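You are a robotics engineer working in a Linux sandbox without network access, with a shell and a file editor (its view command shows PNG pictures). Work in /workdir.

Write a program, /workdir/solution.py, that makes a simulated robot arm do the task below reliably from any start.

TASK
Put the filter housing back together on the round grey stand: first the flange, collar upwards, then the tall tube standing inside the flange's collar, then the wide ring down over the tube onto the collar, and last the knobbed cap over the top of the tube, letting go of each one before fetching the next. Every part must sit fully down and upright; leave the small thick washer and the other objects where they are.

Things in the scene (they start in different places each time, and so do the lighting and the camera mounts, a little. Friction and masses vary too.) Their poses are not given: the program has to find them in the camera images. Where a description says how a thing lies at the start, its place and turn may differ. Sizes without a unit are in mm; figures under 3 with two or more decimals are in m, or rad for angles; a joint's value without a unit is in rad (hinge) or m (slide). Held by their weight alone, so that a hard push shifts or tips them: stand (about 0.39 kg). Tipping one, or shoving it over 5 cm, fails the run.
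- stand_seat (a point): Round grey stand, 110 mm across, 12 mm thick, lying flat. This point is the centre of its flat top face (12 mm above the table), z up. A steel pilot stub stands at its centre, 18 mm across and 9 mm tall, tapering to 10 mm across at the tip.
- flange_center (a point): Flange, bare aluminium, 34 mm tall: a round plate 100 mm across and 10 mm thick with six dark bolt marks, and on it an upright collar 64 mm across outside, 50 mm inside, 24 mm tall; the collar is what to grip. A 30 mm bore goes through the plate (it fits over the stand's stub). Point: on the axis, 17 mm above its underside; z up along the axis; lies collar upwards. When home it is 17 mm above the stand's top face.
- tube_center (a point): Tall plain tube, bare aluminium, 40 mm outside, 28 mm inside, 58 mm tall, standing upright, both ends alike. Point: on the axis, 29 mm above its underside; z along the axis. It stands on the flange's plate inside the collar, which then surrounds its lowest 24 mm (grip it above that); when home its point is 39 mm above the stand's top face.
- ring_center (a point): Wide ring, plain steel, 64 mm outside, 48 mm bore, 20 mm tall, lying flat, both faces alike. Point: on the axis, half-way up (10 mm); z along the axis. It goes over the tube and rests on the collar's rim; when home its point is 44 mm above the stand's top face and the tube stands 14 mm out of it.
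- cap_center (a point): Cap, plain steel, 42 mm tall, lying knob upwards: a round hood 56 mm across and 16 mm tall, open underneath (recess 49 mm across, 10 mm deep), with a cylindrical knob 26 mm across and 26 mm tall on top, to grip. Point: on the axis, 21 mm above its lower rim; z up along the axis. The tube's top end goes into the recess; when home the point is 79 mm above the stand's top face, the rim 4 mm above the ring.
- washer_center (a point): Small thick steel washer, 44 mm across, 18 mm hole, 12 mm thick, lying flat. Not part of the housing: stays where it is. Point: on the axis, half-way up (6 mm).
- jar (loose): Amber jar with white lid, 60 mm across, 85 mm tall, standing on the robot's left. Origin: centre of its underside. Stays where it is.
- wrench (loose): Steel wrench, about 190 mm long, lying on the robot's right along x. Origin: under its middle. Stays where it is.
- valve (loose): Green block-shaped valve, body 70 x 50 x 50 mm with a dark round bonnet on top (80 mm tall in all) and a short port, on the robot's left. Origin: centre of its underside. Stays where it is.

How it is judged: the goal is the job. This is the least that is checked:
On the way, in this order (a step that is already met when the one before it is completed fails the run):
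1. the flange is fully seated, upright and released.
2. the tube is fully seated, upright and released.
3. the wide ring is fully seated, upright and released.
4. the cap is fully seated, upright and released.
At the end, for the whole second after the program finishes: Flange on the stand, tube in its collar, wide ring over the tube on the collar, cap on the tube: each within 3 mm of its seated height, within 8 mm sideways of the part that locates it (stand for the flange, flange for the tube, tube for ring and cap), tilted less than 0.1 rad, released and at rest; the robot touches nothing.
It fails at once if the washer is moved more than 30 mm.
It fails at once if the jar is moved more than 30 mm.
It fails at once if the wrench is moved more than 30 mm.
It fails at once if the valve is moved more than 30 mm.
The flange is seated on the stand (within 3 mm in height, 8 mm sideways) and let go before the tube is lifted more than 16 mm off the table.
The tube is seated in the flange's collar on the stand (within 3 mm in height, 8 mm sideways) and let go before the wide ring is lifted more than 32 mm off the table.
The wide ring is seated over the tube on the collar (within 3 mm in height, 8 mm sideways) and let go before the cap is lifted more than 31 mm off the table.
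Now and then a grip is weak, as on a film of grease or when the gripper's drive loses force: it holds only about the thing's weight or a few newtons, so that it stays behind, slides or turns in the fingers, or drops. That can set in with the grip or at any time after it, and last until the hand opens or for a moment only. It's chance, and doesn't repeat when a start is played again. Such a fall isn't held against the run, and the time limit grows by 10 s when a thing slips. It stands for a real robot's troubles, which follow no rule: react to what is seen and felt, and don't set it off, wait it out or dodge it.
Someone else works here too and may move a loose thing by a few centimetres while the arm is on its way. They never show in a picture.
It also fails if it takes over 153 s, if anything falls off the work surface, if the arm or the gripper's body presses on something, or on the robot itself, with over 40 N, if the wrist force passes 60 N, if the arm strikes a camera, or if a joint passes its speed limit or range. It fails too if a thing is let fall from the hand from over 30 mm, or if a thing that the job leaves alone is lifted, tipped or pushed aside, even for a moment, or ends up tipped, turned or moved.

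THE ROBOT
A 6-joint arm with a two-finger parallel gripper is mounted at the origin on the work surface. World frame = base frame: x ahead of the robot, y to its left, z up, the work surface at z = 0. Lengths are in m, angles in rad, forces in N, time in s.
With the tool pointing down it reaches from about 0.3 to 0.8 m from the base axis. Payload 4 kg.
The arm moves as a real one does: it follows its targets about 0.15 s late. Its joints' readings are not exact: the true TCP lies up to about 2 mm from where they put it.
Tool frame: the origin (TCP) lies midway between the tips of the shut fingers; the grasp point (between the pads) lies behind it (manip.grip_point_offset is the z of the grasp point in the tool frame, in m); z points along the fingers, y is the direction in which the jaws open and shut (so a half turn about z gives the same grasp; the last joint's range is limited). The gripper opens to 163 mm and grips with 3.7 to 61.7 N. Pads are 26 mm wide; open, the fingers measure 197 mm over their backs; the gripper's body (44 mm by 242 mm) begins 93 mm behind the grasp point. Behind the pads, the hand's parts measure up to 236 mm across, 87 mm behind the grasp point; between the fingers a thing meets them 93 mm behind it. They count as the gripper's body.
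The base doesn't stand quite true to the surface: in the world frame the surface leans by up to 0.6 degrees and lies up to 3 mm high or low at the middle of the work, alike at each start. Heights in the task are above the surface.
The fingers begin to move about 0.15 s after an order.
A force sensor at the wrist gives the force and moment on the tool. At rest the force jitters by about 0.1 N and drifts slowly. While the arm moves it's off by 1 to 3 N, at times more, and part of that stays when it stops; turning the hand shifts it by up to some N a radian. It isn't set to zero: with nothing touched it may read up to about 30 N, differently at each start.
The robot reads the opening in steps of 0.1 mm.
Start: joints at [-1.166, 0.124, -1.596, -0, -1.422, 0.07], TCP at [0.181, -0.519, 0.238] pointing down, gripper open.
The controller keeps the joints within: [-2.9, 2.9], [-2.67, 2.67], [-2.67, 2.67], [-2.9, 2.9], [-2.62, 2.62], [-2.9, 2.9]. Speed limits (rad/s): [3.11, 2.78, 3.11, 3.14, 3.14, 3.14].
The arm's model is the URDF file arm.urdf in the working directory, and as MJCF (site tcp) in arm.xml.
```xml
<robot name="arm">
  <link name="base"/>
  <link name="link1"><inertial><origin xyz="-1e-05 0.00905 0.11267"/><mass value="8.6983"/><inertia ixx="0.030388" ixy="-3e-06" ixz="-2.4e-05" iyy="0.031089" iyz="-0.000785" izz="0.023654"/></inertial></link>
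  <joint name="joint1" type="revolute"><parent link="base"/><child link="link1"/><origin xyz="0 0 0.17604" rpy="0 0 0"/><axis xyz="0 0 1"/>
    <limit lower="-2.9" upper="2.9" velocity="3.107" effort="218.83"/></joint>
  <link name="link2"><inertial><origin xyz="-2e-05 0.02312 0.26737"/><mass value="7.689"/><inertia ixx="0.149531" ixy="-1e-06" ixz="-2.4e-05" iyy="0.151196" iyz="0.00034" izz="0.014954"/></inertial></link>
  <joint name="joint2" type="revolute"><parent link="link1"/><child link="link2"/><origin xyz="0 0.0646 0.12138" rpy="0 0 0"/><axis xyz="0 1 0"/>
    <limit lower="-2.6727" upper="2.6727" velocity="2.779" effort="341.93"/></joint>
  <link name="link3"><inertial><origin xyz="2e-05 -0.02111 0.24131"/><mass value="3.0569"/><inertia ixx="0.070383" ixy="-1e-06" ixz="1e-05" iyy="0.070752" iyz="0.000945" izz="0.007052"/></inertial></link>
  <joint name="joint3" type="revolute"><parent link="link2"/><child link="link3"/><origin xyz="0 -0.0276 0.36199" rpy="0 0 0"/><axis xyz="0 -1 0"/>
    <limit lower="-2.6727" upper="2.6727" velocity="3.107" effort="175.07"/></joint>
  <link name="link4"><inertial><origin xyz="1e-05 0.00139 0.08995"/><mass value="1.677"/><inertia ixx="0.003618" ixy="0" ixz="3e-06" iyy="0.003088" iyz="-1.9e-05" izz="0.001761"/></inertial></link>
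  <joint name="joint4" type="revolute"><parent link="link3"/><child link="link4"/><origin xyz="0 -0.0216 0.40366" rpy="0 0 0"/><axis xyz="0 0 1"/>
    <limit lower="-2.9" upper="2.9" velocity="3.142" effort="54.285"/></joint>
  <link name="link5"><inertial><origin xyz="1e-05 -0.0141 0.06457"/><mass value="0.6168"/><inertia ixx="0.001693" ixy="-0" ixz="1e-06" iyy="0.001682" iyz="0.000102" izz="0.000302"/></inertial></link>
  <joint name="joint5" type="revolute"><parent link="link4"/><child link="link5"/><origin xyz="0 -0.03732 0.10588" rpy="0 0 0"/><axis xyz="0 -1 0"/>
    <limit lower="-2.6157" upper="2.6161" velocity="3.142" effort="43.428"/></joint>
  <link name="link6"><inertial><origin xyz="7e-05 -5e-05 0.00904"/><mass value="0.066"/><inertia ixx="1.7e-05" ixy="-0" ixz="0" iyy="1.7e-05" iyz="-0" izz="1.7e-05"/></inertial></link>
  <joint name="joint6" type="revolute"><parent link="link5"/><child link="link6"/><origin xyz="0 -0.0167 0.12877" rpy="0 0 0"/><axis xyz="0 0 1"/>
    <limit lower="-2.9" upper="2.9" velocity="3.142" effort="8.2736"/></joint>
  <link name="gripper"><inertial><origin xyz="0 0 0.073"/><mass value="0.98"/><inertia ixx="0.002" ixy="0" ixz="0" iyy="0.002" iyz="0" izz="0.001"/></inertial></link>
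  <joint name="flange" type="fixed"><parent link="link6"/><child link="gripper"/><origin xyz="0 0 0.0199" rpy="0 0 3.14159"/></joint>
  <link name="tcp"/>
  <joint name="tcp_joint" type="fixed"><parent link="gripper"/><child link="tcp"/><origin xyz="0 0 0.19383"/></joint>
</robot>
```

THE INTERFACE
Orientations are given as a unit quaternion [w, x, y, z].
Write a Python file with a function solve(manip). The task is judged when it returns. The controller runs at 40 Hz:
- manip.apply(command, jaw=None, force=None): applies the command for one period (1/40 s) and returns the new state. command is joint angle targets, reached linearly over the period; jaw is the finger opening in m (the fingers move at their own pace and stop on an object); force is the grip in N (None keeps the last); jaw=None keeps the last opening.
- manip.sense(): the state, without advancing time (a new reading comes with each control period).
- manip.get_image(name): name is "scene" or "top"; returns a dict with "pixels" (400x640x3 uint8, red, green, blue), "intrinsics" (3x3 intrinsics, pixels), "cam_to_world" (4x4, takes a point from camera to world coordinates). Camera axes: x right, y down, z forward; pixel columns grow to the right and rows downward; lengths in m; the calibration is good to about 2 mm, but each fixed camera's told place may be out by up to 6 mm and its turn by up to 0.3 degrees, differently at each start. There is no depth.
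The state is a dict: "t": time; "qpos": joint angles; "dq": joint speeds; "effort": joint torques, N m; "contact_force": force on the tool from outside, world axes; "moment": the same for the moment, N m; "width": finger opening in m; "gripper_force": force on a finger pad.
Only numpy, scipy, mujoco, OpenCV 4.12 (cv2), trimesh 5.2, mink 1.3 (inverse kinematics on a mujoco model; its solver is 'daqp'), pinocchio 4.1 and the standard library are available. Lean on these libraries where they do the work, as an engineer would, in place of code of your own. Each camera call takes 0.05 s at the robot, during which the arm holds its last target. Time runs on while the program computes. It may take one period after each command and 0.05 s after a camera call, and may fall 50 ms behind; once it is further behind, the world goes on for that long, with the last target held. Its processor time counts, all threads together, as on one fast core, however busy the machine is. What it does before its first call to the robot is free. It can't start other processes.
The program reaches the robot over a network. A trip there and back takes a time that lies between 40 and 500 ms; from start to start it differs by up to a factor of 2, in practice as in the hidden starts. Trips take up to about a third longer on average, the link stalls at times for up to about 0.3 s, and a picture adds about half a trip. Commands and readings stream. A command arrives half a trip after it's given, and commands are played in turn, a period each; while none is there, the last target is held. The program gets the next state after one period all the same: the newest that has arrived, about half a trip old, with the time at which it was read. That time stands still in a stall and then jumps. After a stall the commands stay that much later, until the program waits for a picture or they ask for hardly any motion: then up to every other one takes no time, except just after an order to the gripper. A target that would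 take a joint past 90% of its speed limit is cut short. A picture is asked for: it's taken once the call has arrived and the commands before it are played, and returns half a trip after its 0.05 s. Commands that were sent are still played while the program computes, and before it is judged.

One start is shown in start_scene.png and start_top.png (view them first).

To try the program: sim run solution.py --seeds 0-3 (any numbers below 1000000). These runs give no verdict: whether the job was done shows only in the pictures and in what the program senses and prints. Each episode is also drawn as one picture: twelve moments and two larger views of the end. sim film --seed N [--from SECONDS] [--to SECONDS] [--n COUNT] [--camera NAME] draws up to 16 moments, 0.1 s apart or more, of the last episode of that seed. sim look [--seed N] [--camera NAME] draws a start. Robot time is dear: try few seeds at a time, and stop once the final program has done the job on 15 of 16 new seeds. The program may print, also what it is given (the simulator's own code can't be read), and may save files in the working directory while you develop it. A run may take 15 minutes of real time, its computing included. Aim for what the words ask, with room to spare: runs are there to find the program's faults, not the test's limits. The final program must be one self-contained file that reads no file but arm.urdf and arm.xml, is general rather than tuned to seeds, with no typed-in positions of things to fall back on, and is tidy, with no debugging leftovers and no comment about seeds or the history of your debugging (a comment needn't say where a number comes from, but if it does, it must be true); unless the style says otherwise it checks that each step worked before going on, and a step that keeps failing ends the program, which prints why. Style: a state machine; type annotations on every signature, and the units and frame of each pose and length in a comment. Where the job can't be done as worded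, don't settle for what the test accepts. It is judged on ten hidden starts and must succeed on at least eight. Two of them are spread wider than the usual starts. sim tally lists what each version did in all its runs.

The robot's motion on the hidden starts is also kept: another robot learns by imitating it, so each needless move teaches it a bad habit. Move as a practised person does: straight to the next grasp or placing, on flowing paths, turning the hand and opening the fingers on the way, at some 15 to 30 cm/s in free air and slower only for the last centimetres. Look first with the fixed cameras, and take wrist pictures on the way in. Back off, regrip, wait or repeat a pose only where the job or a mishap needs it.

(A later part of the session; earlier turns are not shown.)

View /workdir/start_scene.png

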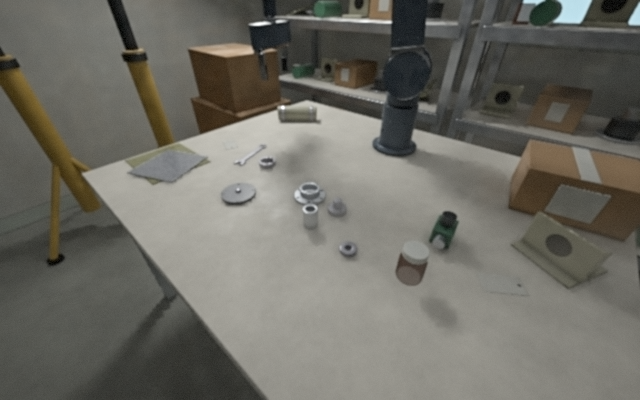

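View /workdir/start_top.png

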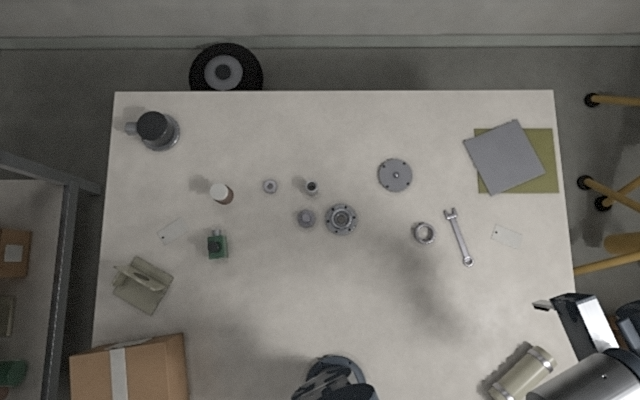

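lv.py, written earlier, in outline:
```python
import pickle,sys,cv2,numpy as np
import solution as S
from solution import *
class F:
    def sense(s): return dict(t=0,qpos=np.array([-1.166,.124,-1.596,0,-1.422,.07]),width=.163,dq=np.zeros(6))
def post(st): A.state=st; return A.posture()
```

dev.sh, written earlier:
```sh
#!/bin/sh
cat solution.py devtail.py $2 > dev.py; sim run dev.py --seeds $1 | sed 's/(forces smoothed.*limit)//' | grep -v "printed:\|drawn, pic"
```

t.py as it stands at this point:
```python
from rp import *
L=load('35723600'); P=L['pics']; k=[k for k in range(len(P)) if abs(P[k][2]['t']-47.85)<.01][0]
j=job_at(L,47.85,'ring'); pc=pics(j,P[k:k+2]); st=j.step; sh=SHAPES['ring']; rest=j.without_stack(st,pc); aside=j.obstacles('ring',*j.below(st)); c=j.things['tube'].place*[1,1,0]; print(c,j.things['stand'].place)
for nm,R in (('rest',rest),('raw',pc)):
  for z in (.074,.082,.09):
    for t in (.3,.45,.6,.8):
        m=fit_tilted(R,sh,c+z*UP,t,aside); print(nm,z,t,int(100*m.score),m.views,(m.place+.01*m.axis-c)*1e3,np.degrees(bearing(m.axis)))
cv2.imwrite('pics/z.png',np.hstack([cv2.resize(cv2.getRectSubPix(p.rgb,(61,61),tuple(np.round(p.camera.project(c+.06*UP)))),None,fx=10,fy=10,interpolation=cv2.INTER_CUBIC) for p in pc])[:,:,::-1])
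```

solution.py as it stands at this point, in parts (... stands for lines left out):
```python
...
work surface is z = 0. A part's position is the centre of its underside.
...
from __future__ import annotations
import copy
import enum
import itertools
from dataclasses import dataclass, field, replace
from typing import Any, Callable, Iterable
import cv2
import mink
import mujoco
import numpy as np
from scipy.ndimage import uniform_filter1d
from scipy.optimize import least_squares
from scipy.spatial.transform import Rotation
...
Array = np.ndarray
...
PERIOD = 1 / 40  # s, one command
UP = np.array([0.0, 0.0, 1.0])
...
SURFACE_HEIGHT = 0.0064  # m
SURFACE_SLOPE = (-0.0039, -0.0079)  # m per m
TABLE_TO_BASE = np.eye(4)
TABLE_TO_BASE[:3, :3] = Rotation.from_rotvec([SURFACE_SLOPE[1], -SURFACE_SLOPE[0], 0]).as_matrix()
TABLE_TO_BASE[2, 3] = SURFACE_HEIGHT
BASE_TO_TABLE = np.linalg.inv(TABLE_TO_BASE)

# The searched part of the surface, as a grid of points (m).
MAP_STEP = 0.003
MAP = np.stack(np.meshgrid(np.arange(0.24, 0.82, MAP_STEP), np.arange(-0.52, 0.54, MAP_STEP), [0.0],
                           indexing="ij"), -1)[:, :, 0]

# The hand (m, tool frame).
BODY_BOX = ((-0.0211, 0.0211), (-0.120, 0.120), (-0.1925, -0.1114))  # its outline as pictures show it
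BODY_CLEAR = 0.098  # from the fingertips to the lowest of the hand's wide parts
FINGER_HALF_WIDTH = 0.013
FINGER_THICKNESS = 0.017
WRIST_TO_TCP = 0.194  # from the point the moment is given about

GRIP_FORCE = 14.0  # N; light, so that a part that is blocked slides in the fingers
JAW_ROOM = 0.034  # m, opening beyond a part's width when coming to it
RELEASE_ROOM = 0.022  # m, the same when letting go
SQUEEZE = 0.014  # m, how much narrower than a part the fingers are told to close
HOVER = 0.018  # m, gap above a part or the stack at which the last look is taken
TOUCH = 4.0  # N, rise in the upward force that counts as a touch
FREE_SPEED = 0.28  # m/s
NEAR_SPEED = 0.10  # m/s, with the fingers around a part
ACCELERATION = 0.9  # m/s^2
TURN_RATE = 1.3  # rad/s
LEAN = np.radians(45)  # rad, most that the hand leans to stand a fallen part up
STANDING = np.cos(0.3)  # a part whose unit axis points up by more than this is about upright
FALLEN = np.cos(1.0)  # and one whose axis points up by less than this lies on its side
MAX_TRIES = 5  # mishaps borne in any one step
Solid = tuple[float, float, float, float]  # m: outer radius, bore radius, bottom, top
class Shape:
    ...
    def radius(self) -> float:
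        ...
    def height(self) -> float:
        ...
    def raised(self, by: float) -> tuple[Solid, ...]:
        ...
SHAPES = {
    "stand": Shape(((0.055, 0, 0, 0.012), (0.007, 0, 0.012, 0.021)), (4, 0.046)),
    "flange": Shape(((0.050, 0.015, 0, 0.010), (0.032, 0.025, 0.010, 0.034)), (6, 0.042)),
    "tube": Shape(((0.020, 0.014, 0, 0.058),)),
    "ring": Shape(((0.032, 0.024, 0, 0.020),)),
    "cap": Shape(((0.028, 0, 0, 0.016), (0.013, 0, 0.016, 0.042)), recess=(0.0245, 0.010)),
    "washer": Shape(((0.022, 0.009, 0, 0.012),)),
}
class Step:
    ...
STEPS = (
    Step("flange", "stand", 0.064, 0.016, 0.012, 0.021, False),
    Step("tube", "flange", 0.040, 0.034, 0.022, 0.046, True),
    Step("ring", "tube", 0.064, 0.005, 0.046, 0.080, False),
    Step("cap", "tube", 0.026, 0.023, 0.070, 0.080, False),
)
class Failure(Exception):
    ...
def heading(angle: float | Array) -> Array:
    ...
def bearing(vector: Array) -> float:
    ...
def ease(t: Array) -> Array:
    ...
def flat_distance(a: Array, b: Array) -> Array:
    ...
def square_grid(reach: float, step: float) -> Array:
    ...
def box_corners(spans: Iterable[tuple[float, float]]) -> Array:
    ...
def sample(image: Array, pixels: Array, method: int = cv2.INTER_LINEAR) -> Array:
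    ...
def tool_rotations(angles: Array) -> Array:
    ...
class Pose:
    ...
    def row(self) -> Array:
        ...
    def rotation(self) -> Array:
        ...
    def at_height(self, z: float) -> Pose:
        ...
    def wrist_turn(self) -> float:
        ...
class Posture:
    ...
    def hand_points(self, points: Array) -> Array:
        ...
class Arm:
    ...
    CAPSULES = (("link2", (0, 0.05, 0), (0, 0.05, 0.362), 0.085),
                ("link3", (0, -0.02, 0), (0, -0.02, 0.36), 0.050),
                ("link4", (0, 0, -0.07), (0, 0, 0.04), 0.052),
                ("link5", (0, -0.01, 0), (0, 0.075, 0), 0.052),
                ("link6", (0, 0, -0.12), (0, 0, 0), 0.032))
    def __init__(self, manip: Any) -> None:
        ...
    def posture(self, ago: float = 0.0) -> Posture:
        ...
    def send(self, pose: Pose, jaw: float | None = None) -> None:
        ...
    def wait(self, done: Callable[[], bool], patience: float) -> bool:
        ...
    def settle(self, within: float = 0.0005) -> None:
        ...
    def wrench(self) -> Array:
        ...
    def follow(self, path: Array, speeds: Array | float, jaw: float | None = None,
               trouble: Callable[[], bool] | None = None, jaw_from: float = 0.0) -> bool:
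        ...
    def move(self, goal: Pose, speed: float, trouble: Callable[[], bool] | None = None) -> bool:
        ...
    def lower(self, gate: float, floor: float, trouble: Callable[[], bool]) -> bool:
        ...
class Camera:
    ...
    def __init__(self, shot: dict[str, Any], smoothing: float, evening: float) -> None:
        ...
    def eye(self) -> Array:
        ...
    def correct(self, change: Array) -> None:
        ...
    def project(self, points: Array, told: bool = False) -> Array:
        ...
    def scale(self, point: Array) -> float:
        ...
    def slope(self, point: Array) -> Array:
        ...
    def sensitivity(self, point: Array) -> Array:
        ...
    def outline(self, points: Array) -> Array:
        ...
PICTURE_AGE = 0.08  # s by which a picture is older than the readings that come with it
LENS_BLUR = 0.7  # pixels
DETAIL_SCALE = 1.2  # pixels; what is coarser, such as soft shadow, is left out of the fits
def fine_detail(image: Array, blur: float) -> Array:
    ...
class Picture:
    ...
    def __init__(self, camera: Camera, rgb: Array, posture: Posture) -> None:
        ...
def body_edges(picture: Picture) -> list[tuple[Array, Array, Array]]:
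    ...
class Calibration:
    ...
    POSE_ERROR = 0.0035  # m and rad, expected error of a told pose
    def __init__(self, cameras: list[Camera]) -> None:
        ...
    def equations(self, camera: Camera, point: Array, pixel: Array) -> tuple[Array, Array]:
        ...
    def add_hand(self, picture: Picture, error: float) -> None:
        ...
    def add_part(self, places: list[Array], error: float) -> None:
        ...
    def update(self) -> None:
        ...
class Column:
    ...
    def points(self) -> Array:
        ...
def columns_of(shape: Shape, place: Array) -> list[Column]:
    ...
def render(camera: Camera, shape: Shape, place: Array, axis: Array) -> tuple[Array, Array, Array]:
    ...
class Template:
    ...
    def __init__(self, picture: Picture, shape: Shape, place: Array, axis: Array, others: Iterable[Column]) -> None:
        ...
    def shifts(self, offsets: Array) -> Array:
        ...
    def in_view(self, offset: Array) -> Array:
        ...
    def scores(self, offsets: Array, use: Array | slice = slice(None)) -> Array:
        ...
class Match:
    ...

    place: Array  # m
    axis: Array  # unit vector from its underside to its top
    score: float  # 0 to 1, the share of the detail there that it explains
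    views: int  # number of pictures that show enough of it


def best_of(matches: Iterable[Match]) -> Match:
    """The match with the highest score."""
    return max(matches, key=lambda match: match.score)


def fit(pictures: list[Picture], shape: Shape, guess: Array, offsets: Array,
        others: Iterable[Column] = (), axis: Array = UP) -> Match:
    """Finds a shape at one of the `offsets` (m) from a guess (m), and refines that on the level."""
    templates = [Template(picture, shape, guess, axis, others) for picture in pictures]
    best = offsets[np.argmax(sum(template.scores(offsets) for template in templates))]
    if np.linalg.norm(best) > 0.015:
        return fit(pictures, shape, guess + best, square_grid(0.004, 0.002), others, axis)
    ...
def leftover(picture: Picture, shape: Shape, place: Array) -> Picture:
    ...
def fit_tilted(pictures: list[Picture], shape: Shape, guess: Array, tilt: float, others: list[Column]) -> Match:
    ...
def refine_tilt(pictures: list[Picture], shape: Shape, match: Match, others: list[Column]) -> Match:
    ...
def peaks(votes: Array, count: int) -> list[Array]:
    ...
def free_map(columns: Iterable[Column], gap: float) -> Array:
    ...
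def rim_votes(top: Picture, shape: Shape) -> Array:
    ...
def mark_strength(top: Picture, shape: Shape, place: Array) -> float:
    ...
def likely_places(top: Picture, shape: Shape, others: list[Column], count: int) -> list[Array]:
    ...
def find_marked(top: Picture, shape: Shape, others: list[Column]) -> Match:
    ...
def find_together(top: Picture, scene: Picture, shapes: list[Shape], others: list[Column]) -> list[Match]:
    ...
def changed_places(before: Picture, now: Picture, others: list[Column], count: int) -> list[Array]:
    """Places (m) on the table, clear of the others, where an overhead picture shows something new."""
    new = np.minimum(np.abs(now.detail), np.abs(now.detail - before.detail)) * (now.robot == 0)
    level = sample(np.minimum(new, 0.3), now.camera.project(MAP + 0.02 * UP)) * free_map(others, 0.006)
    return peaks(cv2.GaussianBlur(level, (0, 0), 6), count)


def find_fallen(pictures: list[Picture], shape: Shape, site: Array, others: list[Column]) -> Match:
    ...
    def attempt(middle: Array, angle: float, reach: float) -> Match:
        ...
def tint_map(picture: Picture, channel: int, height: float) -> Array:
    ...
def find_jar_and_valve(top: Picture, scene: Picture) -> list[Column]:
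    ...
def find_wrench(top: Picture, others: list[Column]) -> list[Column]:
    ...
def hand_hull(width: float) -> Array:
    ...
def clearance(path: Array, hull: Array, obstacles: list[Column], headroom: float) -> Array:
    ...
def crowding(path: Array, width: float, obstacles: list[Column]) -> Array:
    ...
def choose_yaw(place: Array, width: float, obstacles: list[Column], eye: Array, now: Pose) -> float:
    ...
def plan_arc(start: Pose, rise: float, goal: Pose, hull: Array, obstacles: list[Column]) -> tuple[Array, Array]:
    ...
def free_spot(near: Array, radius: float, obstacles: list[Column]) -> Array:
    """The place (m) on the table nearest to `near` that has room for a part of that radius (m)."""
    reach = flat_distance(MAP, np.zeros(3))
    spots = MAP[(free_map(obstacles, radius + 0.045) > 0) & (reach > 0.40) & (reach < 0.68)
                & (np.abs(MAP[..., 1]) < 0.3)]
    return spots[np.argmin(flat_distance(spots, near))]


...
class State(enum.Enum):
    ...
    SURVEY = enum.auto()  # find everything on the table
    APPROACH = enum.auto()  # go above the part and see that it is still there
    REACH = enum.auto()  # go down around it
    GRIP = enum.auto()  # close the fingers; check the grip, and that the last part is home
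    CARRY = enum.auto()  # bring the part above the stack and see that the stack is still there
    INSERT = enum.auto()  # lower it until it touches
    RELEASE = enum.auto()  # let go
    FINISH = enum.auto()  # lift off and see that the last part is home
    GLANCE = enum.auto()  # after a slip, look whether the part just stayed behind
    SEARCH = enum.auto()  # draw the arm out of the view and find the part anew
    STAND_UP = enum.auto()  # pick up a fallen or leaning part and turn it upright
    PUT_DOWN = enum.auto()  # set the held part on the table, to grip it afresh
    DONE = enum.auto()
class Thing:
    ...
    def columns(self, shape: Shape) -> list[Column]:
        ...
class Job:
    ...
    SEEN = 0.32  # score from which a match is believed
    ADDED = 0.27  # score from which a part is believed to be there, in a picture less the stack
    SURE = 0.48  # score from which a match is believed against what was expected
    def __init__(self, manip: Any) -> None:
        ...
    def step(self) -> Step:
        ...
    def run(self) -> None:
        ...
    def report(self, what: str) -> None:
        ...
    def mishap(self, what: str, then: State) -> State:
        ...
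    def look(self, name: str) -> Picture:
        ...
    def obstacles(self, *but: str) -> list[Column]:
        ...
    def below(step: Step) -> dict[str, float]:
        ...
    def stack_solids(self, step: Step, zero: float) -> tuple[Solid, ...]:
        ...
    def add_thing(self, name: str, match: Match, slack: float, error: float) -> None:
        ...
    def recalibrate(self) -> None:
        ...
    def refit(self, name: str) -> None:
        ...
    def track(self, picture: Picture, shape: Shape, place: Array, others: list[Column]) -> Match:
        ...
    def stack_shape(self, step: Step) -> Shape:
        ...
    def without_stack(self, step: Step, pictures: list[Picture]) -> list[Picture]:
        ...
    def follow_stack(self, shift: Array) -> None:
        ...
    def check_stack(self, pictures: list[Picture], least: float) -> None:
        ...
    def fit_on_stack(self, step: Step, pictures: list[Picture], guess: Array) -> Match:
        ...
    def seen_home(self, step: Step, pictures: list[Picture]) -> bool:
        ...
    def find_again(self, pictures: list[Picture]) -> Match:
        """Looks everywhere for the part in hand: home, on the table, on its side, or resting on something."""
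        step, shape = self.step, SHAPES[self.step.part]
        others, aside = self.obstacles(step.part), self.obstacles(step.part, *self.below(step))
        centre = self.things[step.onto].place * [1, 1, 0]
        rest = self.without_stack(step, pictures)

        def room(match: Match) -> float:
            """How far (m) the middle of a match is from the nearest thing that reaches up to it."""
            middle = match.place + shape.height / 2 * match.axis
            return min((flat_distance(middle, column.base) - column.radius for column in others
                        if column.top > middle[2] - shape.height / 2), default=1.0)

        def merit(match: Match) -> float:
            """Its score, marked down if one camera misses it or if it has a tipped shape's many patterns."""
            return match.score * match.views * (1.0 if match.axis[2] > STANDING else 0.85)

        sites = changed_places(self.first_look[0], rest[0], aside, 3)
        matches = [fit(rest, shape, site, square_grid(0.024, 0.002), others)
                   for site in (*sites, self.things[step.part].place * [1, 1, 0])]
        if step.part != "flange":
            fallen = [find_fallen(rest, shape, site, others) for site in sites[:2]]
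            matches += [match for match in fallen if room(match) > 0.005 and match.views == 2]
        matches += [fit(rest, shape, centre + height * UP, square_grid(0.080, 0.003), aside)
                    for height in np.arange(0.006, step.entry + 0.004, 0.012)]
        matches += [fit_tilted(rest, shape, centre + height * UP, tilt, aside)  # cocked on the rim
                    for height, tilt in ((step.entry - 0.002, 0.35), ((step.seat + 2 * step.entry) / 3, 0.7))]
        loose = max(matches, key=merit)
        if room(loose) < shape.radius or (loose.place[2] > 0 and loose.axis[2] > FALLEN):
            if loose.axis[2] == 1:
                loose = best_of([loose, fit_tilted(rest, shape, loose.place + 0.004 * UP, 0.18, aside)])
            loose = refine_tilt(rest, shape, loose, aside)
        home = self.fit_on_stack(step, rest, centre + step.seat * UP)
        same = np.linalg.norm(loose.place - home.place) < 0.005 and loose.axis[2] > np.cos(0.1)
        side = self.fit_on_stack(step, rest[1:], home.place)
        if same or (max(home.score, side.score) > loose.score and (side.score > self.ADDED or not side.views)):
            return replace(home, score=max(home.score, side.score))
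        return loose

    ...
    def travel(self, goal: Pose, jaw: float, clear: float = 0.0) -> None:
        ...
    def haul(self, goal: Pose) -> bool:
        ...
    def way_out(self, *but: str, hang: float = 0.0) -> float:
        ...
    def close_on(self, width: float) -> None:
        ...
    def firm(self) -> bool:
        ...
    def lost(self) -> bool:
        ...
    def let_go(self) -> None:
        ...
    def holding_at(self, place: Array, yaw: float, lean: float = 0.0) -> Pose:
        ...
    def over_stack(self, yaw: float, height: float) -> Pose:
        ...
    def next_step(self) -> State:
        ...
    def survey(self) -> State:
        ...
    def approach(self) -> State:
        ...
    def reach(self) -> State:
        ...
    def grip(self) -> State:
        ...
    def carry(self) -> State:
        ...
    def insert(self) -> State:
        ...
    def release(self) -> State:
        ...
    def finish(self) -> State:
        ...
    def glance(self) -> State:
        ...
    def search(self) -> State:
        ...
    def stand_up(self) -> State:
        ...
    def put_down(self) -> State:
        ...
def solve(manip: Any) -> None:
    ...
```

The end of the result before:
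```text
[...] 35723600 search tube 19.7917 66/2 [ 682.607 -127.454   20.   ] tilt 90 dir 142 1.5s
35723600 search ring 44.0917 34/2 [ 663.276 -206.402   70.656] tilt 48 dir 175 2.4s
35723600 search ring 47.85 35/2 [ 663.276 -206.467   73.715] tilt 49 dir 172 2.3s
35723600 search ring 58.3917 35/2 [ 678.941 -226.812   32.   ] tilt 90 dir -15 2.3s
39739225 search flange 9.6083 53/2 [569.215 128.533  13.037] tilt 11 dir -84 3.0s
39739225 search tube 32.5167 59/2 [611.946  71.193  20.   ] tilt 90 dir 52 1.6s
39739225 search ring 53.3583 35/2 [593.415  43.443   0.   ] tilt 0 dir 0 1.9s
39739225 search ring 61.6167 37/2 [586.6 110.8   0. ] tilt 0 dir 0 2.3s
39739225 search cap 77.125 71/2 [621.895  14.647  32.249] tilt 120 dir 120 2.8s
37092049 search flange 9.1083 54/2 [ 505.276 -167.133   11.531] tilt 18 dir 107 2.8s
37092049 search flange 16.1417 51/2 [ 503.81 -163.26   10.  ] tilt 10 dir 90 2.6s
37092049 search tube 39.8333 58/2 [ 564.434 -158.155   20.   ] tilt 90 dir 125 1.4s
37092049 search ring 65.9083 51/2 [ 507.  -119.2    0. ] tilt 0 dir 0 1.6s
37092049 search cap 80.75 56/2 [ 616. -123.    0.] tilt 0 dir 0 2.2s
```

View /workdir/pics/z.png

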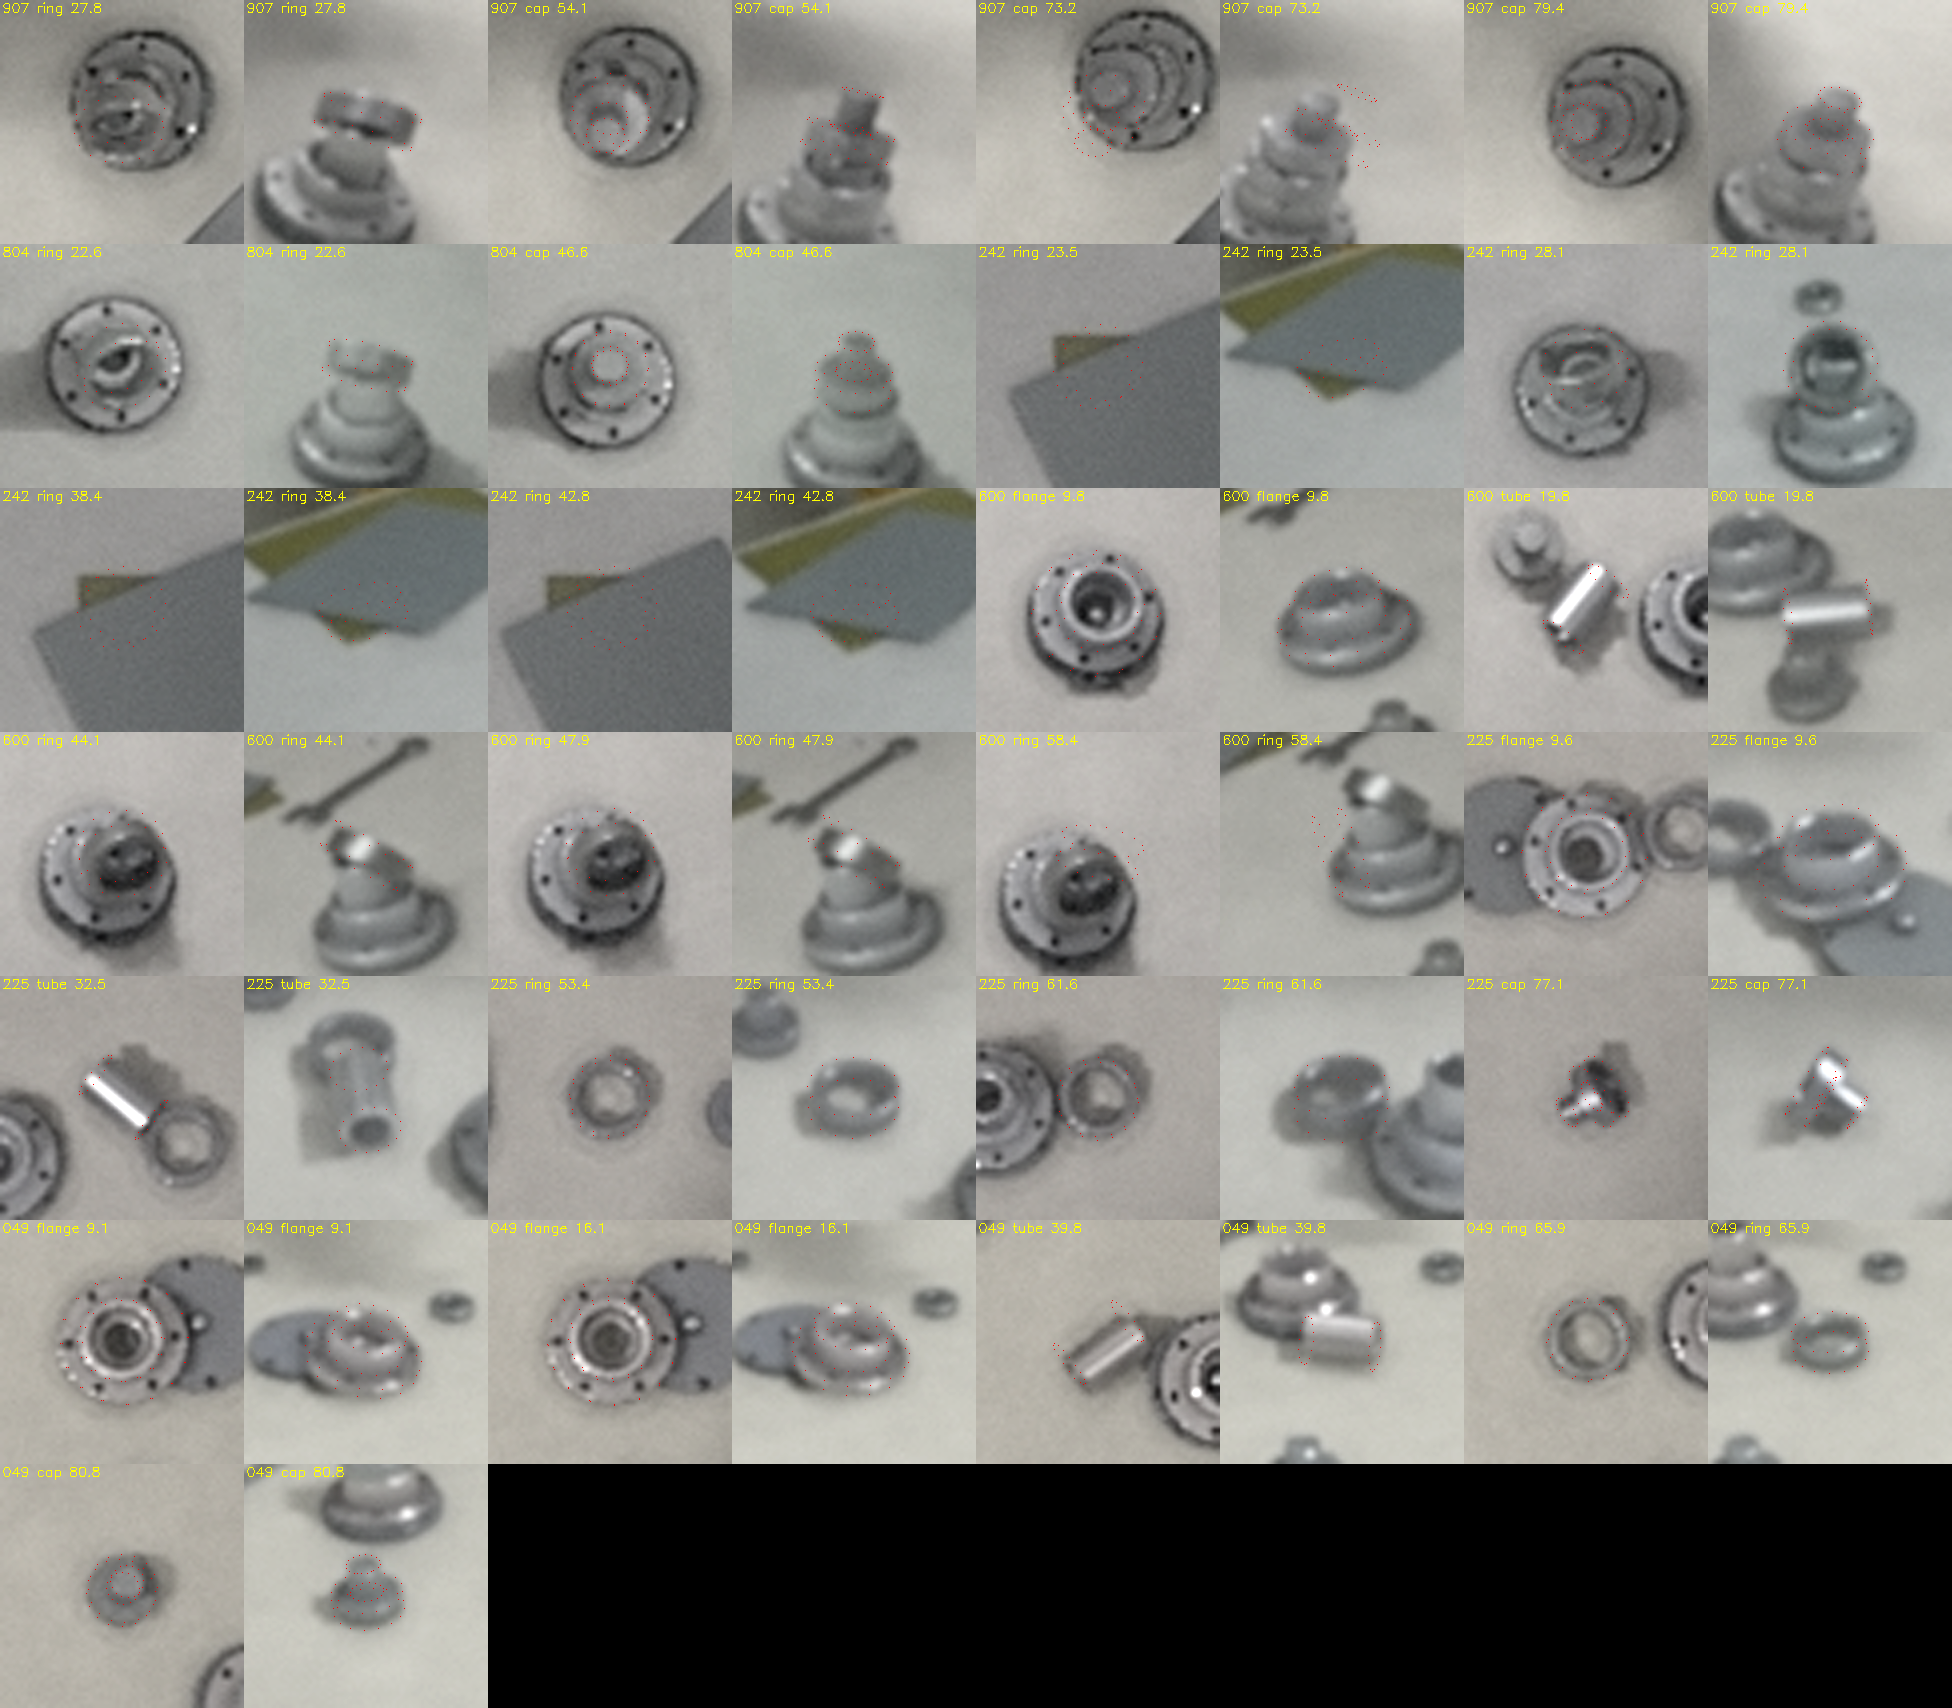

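```bash
cd /workdir; python - <<'E'
s=open('solution.py').read()
def cut(a,b,new):
    global s
    i=s.index(a); j=s.index(b,i) if b else len(s); s=s[:i]+new+s[j:]
def rep(a,b):
    global s
    assert a in s,a
    s=s.replace(a,b)
cut("def best_of(","def fit(",'''def best_of(matches: Iterable[Match]) -> Match:
    """The best match. One that a camera misses is marked down, and so is a tipped shape, which has
    more patterns to explain things with."""
    return max(matches, key=lambda match: match.score * match.views * (1.0 if match.axis[2] > STANDING else 0.85))


''')
cut("        def merit(match","        sites = changed","")
rep("loose = max(matches, key=merit)","loose = best_of(matches)")
rep("if column.top > middle[2] - shape.height / 2), default=1.0)","if column.top > middle[2] - max(shape.radius, shape.height / 2)), default=1.0)")
rep("    return peaks(cv2.GaussianBlur(level, (0, 0), 6), count)","    return peaks(cv2.GaussianBlur(level, (0, 0), 6) * (MAP_REACH < 0.85), count)")
rep('''                           indexing="ij"), -1)[:, :, 0]
''','''                           indexing="ij"), -1)[:, :, 0]
MAP_REACH = np.linalg.norm(MAP, axis=2)  # m, each point's distance from the arm's base
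''')
rep('''    reach = flat_distance(MAP, np.zeros(3))
    spots = MAP[(free_map(obstacles, radius + 0.045) > 0) & (reach > 0.40) & (reach < 0.68)
                & (np.abs(MAP[..., 1]) < 0.3)]''','''    handy = (MAP_REACH > 0.40) & (MAP_REACH < 0.68) & (np.abs(MAP[..., 1]) < 0.3)
    spots = MAP[handy & (free_map(obstacles, radius + 0.045) > 0)]''')
open('solution.py','w').write(s)
E
cat > ends.py <<'E'
from lv import *
tiles=[]
for tag in sys.argv[1:]:
    L=load(tag); n,im,s,_=L['pics'][-1]; e=L['ev'][-1]; c=Camera(im,.5,0); c.pose=e[5][1]; p=e[4]['stand']+.055*UP; W=int(.15*c.scale(p))|1
    z=cv2.resize(cv2.getRectSubPix(im['pixels'],(W,W),tuple(np.round(c.project(p)))),(300,300),interpolation=cv2.INTER_CUBIC); cv2.putText(z,tag,(2,12),0,.45,(255,255,0)); tiles.append(z)
tiles+=[0*z]*(-len(tiles)%4)
cv2.imwrite('pics/z.png',np.vstack([np.hstack(tiles[r:r+4]) for r in range(0,len(tiles),4)])[:,:,::-1])
E
./dev.sh 100-107 | tee out.txt; python ends.py $(grep ' log ' out.txt | awk '{print $2}')
```

View /workdir/pics/z.png

```text
seed 100: ran (33.47 s, 1.07 s of it while the program computed)
  peaks : {'wrist_N': 8.07, 'joint_speed': 0.31}
    The housing is together.
    app 51/1 d1.1 | car 67/1 d1.9 | z0.1 x-4.9 | app 51/1 d2.0 | HOME fl 43/1 d2.8 | HOME fl 69/2 d1.6 | car 73/1 d2.0 | z0.0 x-0.4 | app 64/1 d1.6 | HOME tu 41/1 d3.9 | HOME tu 59/2 d1.1 | car 70/1 d2.5 | z-0.1 x0.0 | app 66/1 d0.6 | HOME ri 44/1 d1.4 | HOME ri 57/2 d1.5 | car 68/1 d1.8 | z0.1 x-0.6 | HOME ca 39/1 d2.1 | HOME ca 62/1 d1.5
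    log 38762413
seed 101: ran (29.71 s, 1.15 s of it while the program computed)
  peaks : {'wrist_N': 11.82, 'joint_speed': 0.28}
    The housing is together.
    app 75/1 d0.4 | car 58/1 d1.5 | z-0.0 x-0.7 | app 64/1 d0.3 | HOME fl 54/1 d0.8 | HOME fl 75/2 d1.0 | car 73/1 d1.0 | z-0.0 x-0.3 | app 61/1 d1.3 | HOME tu 56/1 d1.8 | HOME tu 78/2 d1.1 | car 71/1 d0.8 | z-0.1 x-1.3 | app 67/1 d1.1 | HOME ri 48/1 d1.8 | HOME ri 75/1 d1.7 | car 67/1 d1.8 | z-0.0 x1.4 | HOME ca 43/1 d2.3 | HOME ca 70/1 d1.6
    log 37537739
seed 102: ran (34.87 s, 1.21 s of it while the program computed)
  peaks : {'wrist_N': 8.49, 'joint_speed': 0.37}; upsets: ['flange was moved 26 mm at 3.7 s']
    4.8 s, flange: it has been moved
    The housing is together.
    app 49/1 d26.3 | car 67/1 d2.0 | z-0.0 x-2.6 | app 71/1 d2.3 | HOME fl 0/0 d0.0 | HOME fl 80/1 d0.9 | car 74/1 d0.7 | z0.0 x0.2 | app 58/1 d1.3 | HOME tu 53/1 d2.3 | HOME tu 71/2 d0.6 | car 75/1 d0.3 | z0.0 x0.6 | app 79/1 d0.3 | HOME ri 47/1 d1.8 | HOME ri 76/2 d1.2 | car 74/1 d0.4 | z-0.1 x0.6 | HOME ca 57/1 d2.4 | HOME ca 77/1 d1.4
    log 37044356
seed 103: ran (2.47 s, 0.59 s of it while the program computed)
  peaks : {'wrist_N': 0.03, 'joint_speed': 0.0}
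    Stopped: the ring is not to be seen
    
    log 38107076
seed 104: ran (33.07 s, 1.56 s of it while the program computed)
  peaks : {'wrist_N': 7.64, 'joint_speed': 0.3}
    The housing is together.
    app 71/1 d0.2 | car 66/1 d1.2 | z0.0 x-3.8 | app 64/1 d0.2 | HOME fl 67/1 d0.4 | HOME fl 81/2 d0.4 | car 78/1 d0.4 | HOME tu 65/1 d1.5 | HOME tu 57/1 d5.4 | z-5.1 x-0.2 | app 70/1 d1.3 | HOME tu 60/1 d2.0 | HOME tu 79/2 d1.4 | car 81/1 d0.6 | z-0.0 x0.4 | app 67/1 d1.2 | HOME ri 60/1 d1.0 | HOME ri 73/2 d1.3 | car 73/1 d0.7 | z-0.1 x-0.2 | HOME ca 47/1 d1.5 | HOME ca 68/1 d3.0
    log 39401337
seed 105: ran (40.72 s, 2.57 s of it while the program computed)
  peaks : {'wrist_N': 27.1, 'joint_speed': 0.4}; upsets: ['flange was moved 29 mm at 3.0 s']
    3.9 s, flange: it has been moved
    12.8 s, tube: it slipped out of the fingers
    The housing is together.
    app 54/1 d29.1 | car 66/1 d0.6 | z-0.1 x2.5 | app 45/1 d0.8 | HOME fl 44/1 d0.8 | HOME fl 75/2 d1.7 | HOME tu 25/2 d4.1 | HOME tu 20/1 d3.8 | app 53/1 d0.9 | car 69/1 d1.0 | z3.0 x-2.0 | app 75/1 d0.4 | HOME tu 0/0 d0.0 | HOME tu 60/1 d2.2 | car 70/1 d1.6 | z-0.0 x0.4 | app 52/1 d0.8 | HOME ri 51/1 d0.8 | HOME ri 70/2 d1.6 | car 69/1 d1.1 | z-0.1 x1.2 | HOME ca 58/1 d1.0 | HOME ca 74/1 d1.0
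    log 36636118
seed 106: ran (30.46 s, 1.27 s of it while the program computed)
  peaks : {'wrist_N': 8.16, 'joint_speed': 0.3}
    The housing is together.
    app 63/1 d0.7 | car 64/1 d0.7 | z0.0 x-2.5 | app 63/1 d1.1 | HOME fl 40/1 d2.2 | HOME fl 58/1 d0.4 | car 65/1 d1.3 | z-0.1 x0.3 | app 47/1 d1.8 | HOME tu 48/1 d1.9 | HOME tu 70/2 d1.4 | car 69/1 d0.7 | z-0.1 x-0.0 | app 73/1 d0.6 | HOME ri 57/1 d1.1 | HOME ri 73/2 d1.7 | car 71/1 d0.6 | z-0.0 x0.9 | HOME ca 53/1 d2.0 | HOME ca 72/1 d1.0
    log 36793519
seed 107: ran (37.73 s, 0.97 s of it while the program computed)
  peaks : {'wrist_N': 15.66, 'joint_speed': 0.27}
    20.5 s, ring: it slipped out of the fingers
    The housing is together.
    app 67/1 d0.4 | car 63/1 d4.0 | z-0.1 x-2.3 | app 64/1 d0.4 | HOME fl 0/0 d0.0 | HOME fl 77/1 d1.4 | car 76/1 d3.8 | z0.1 x-1.6 | app 66/1 d1.9 | HOME tu 0/0 d0.0 | HOME tu 72/1 d1.6 | app 64/1 d0.4 | car 76/1 d3.3 | z0.2 x0.5 | app 78/1 d0.9 | HOME ri 45/1 d3.5 | HOME ri 63/2 d1.1 | car 72/1 d3.2 | z0.1 x-1.2 | HOME ca 48/1 d1.4 | HOME ca 68/1 d1.4
    log 36399240
8 run
Traceback (most recent call last):
  File "/workdir/ends.py", line 4, in <module>
    L=load(tag); n,im,s,_=L['pics'][-1]; e=L['ev'][-1]; c=Camera(im,.5,0); c.pose=e[5][1]; p=e[4]['stand']+.055*UP; W=int(.15*c.scale(p))|1
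                                                                                             ~~~~^^^^^^^^^
KeyError: 'stand'
```

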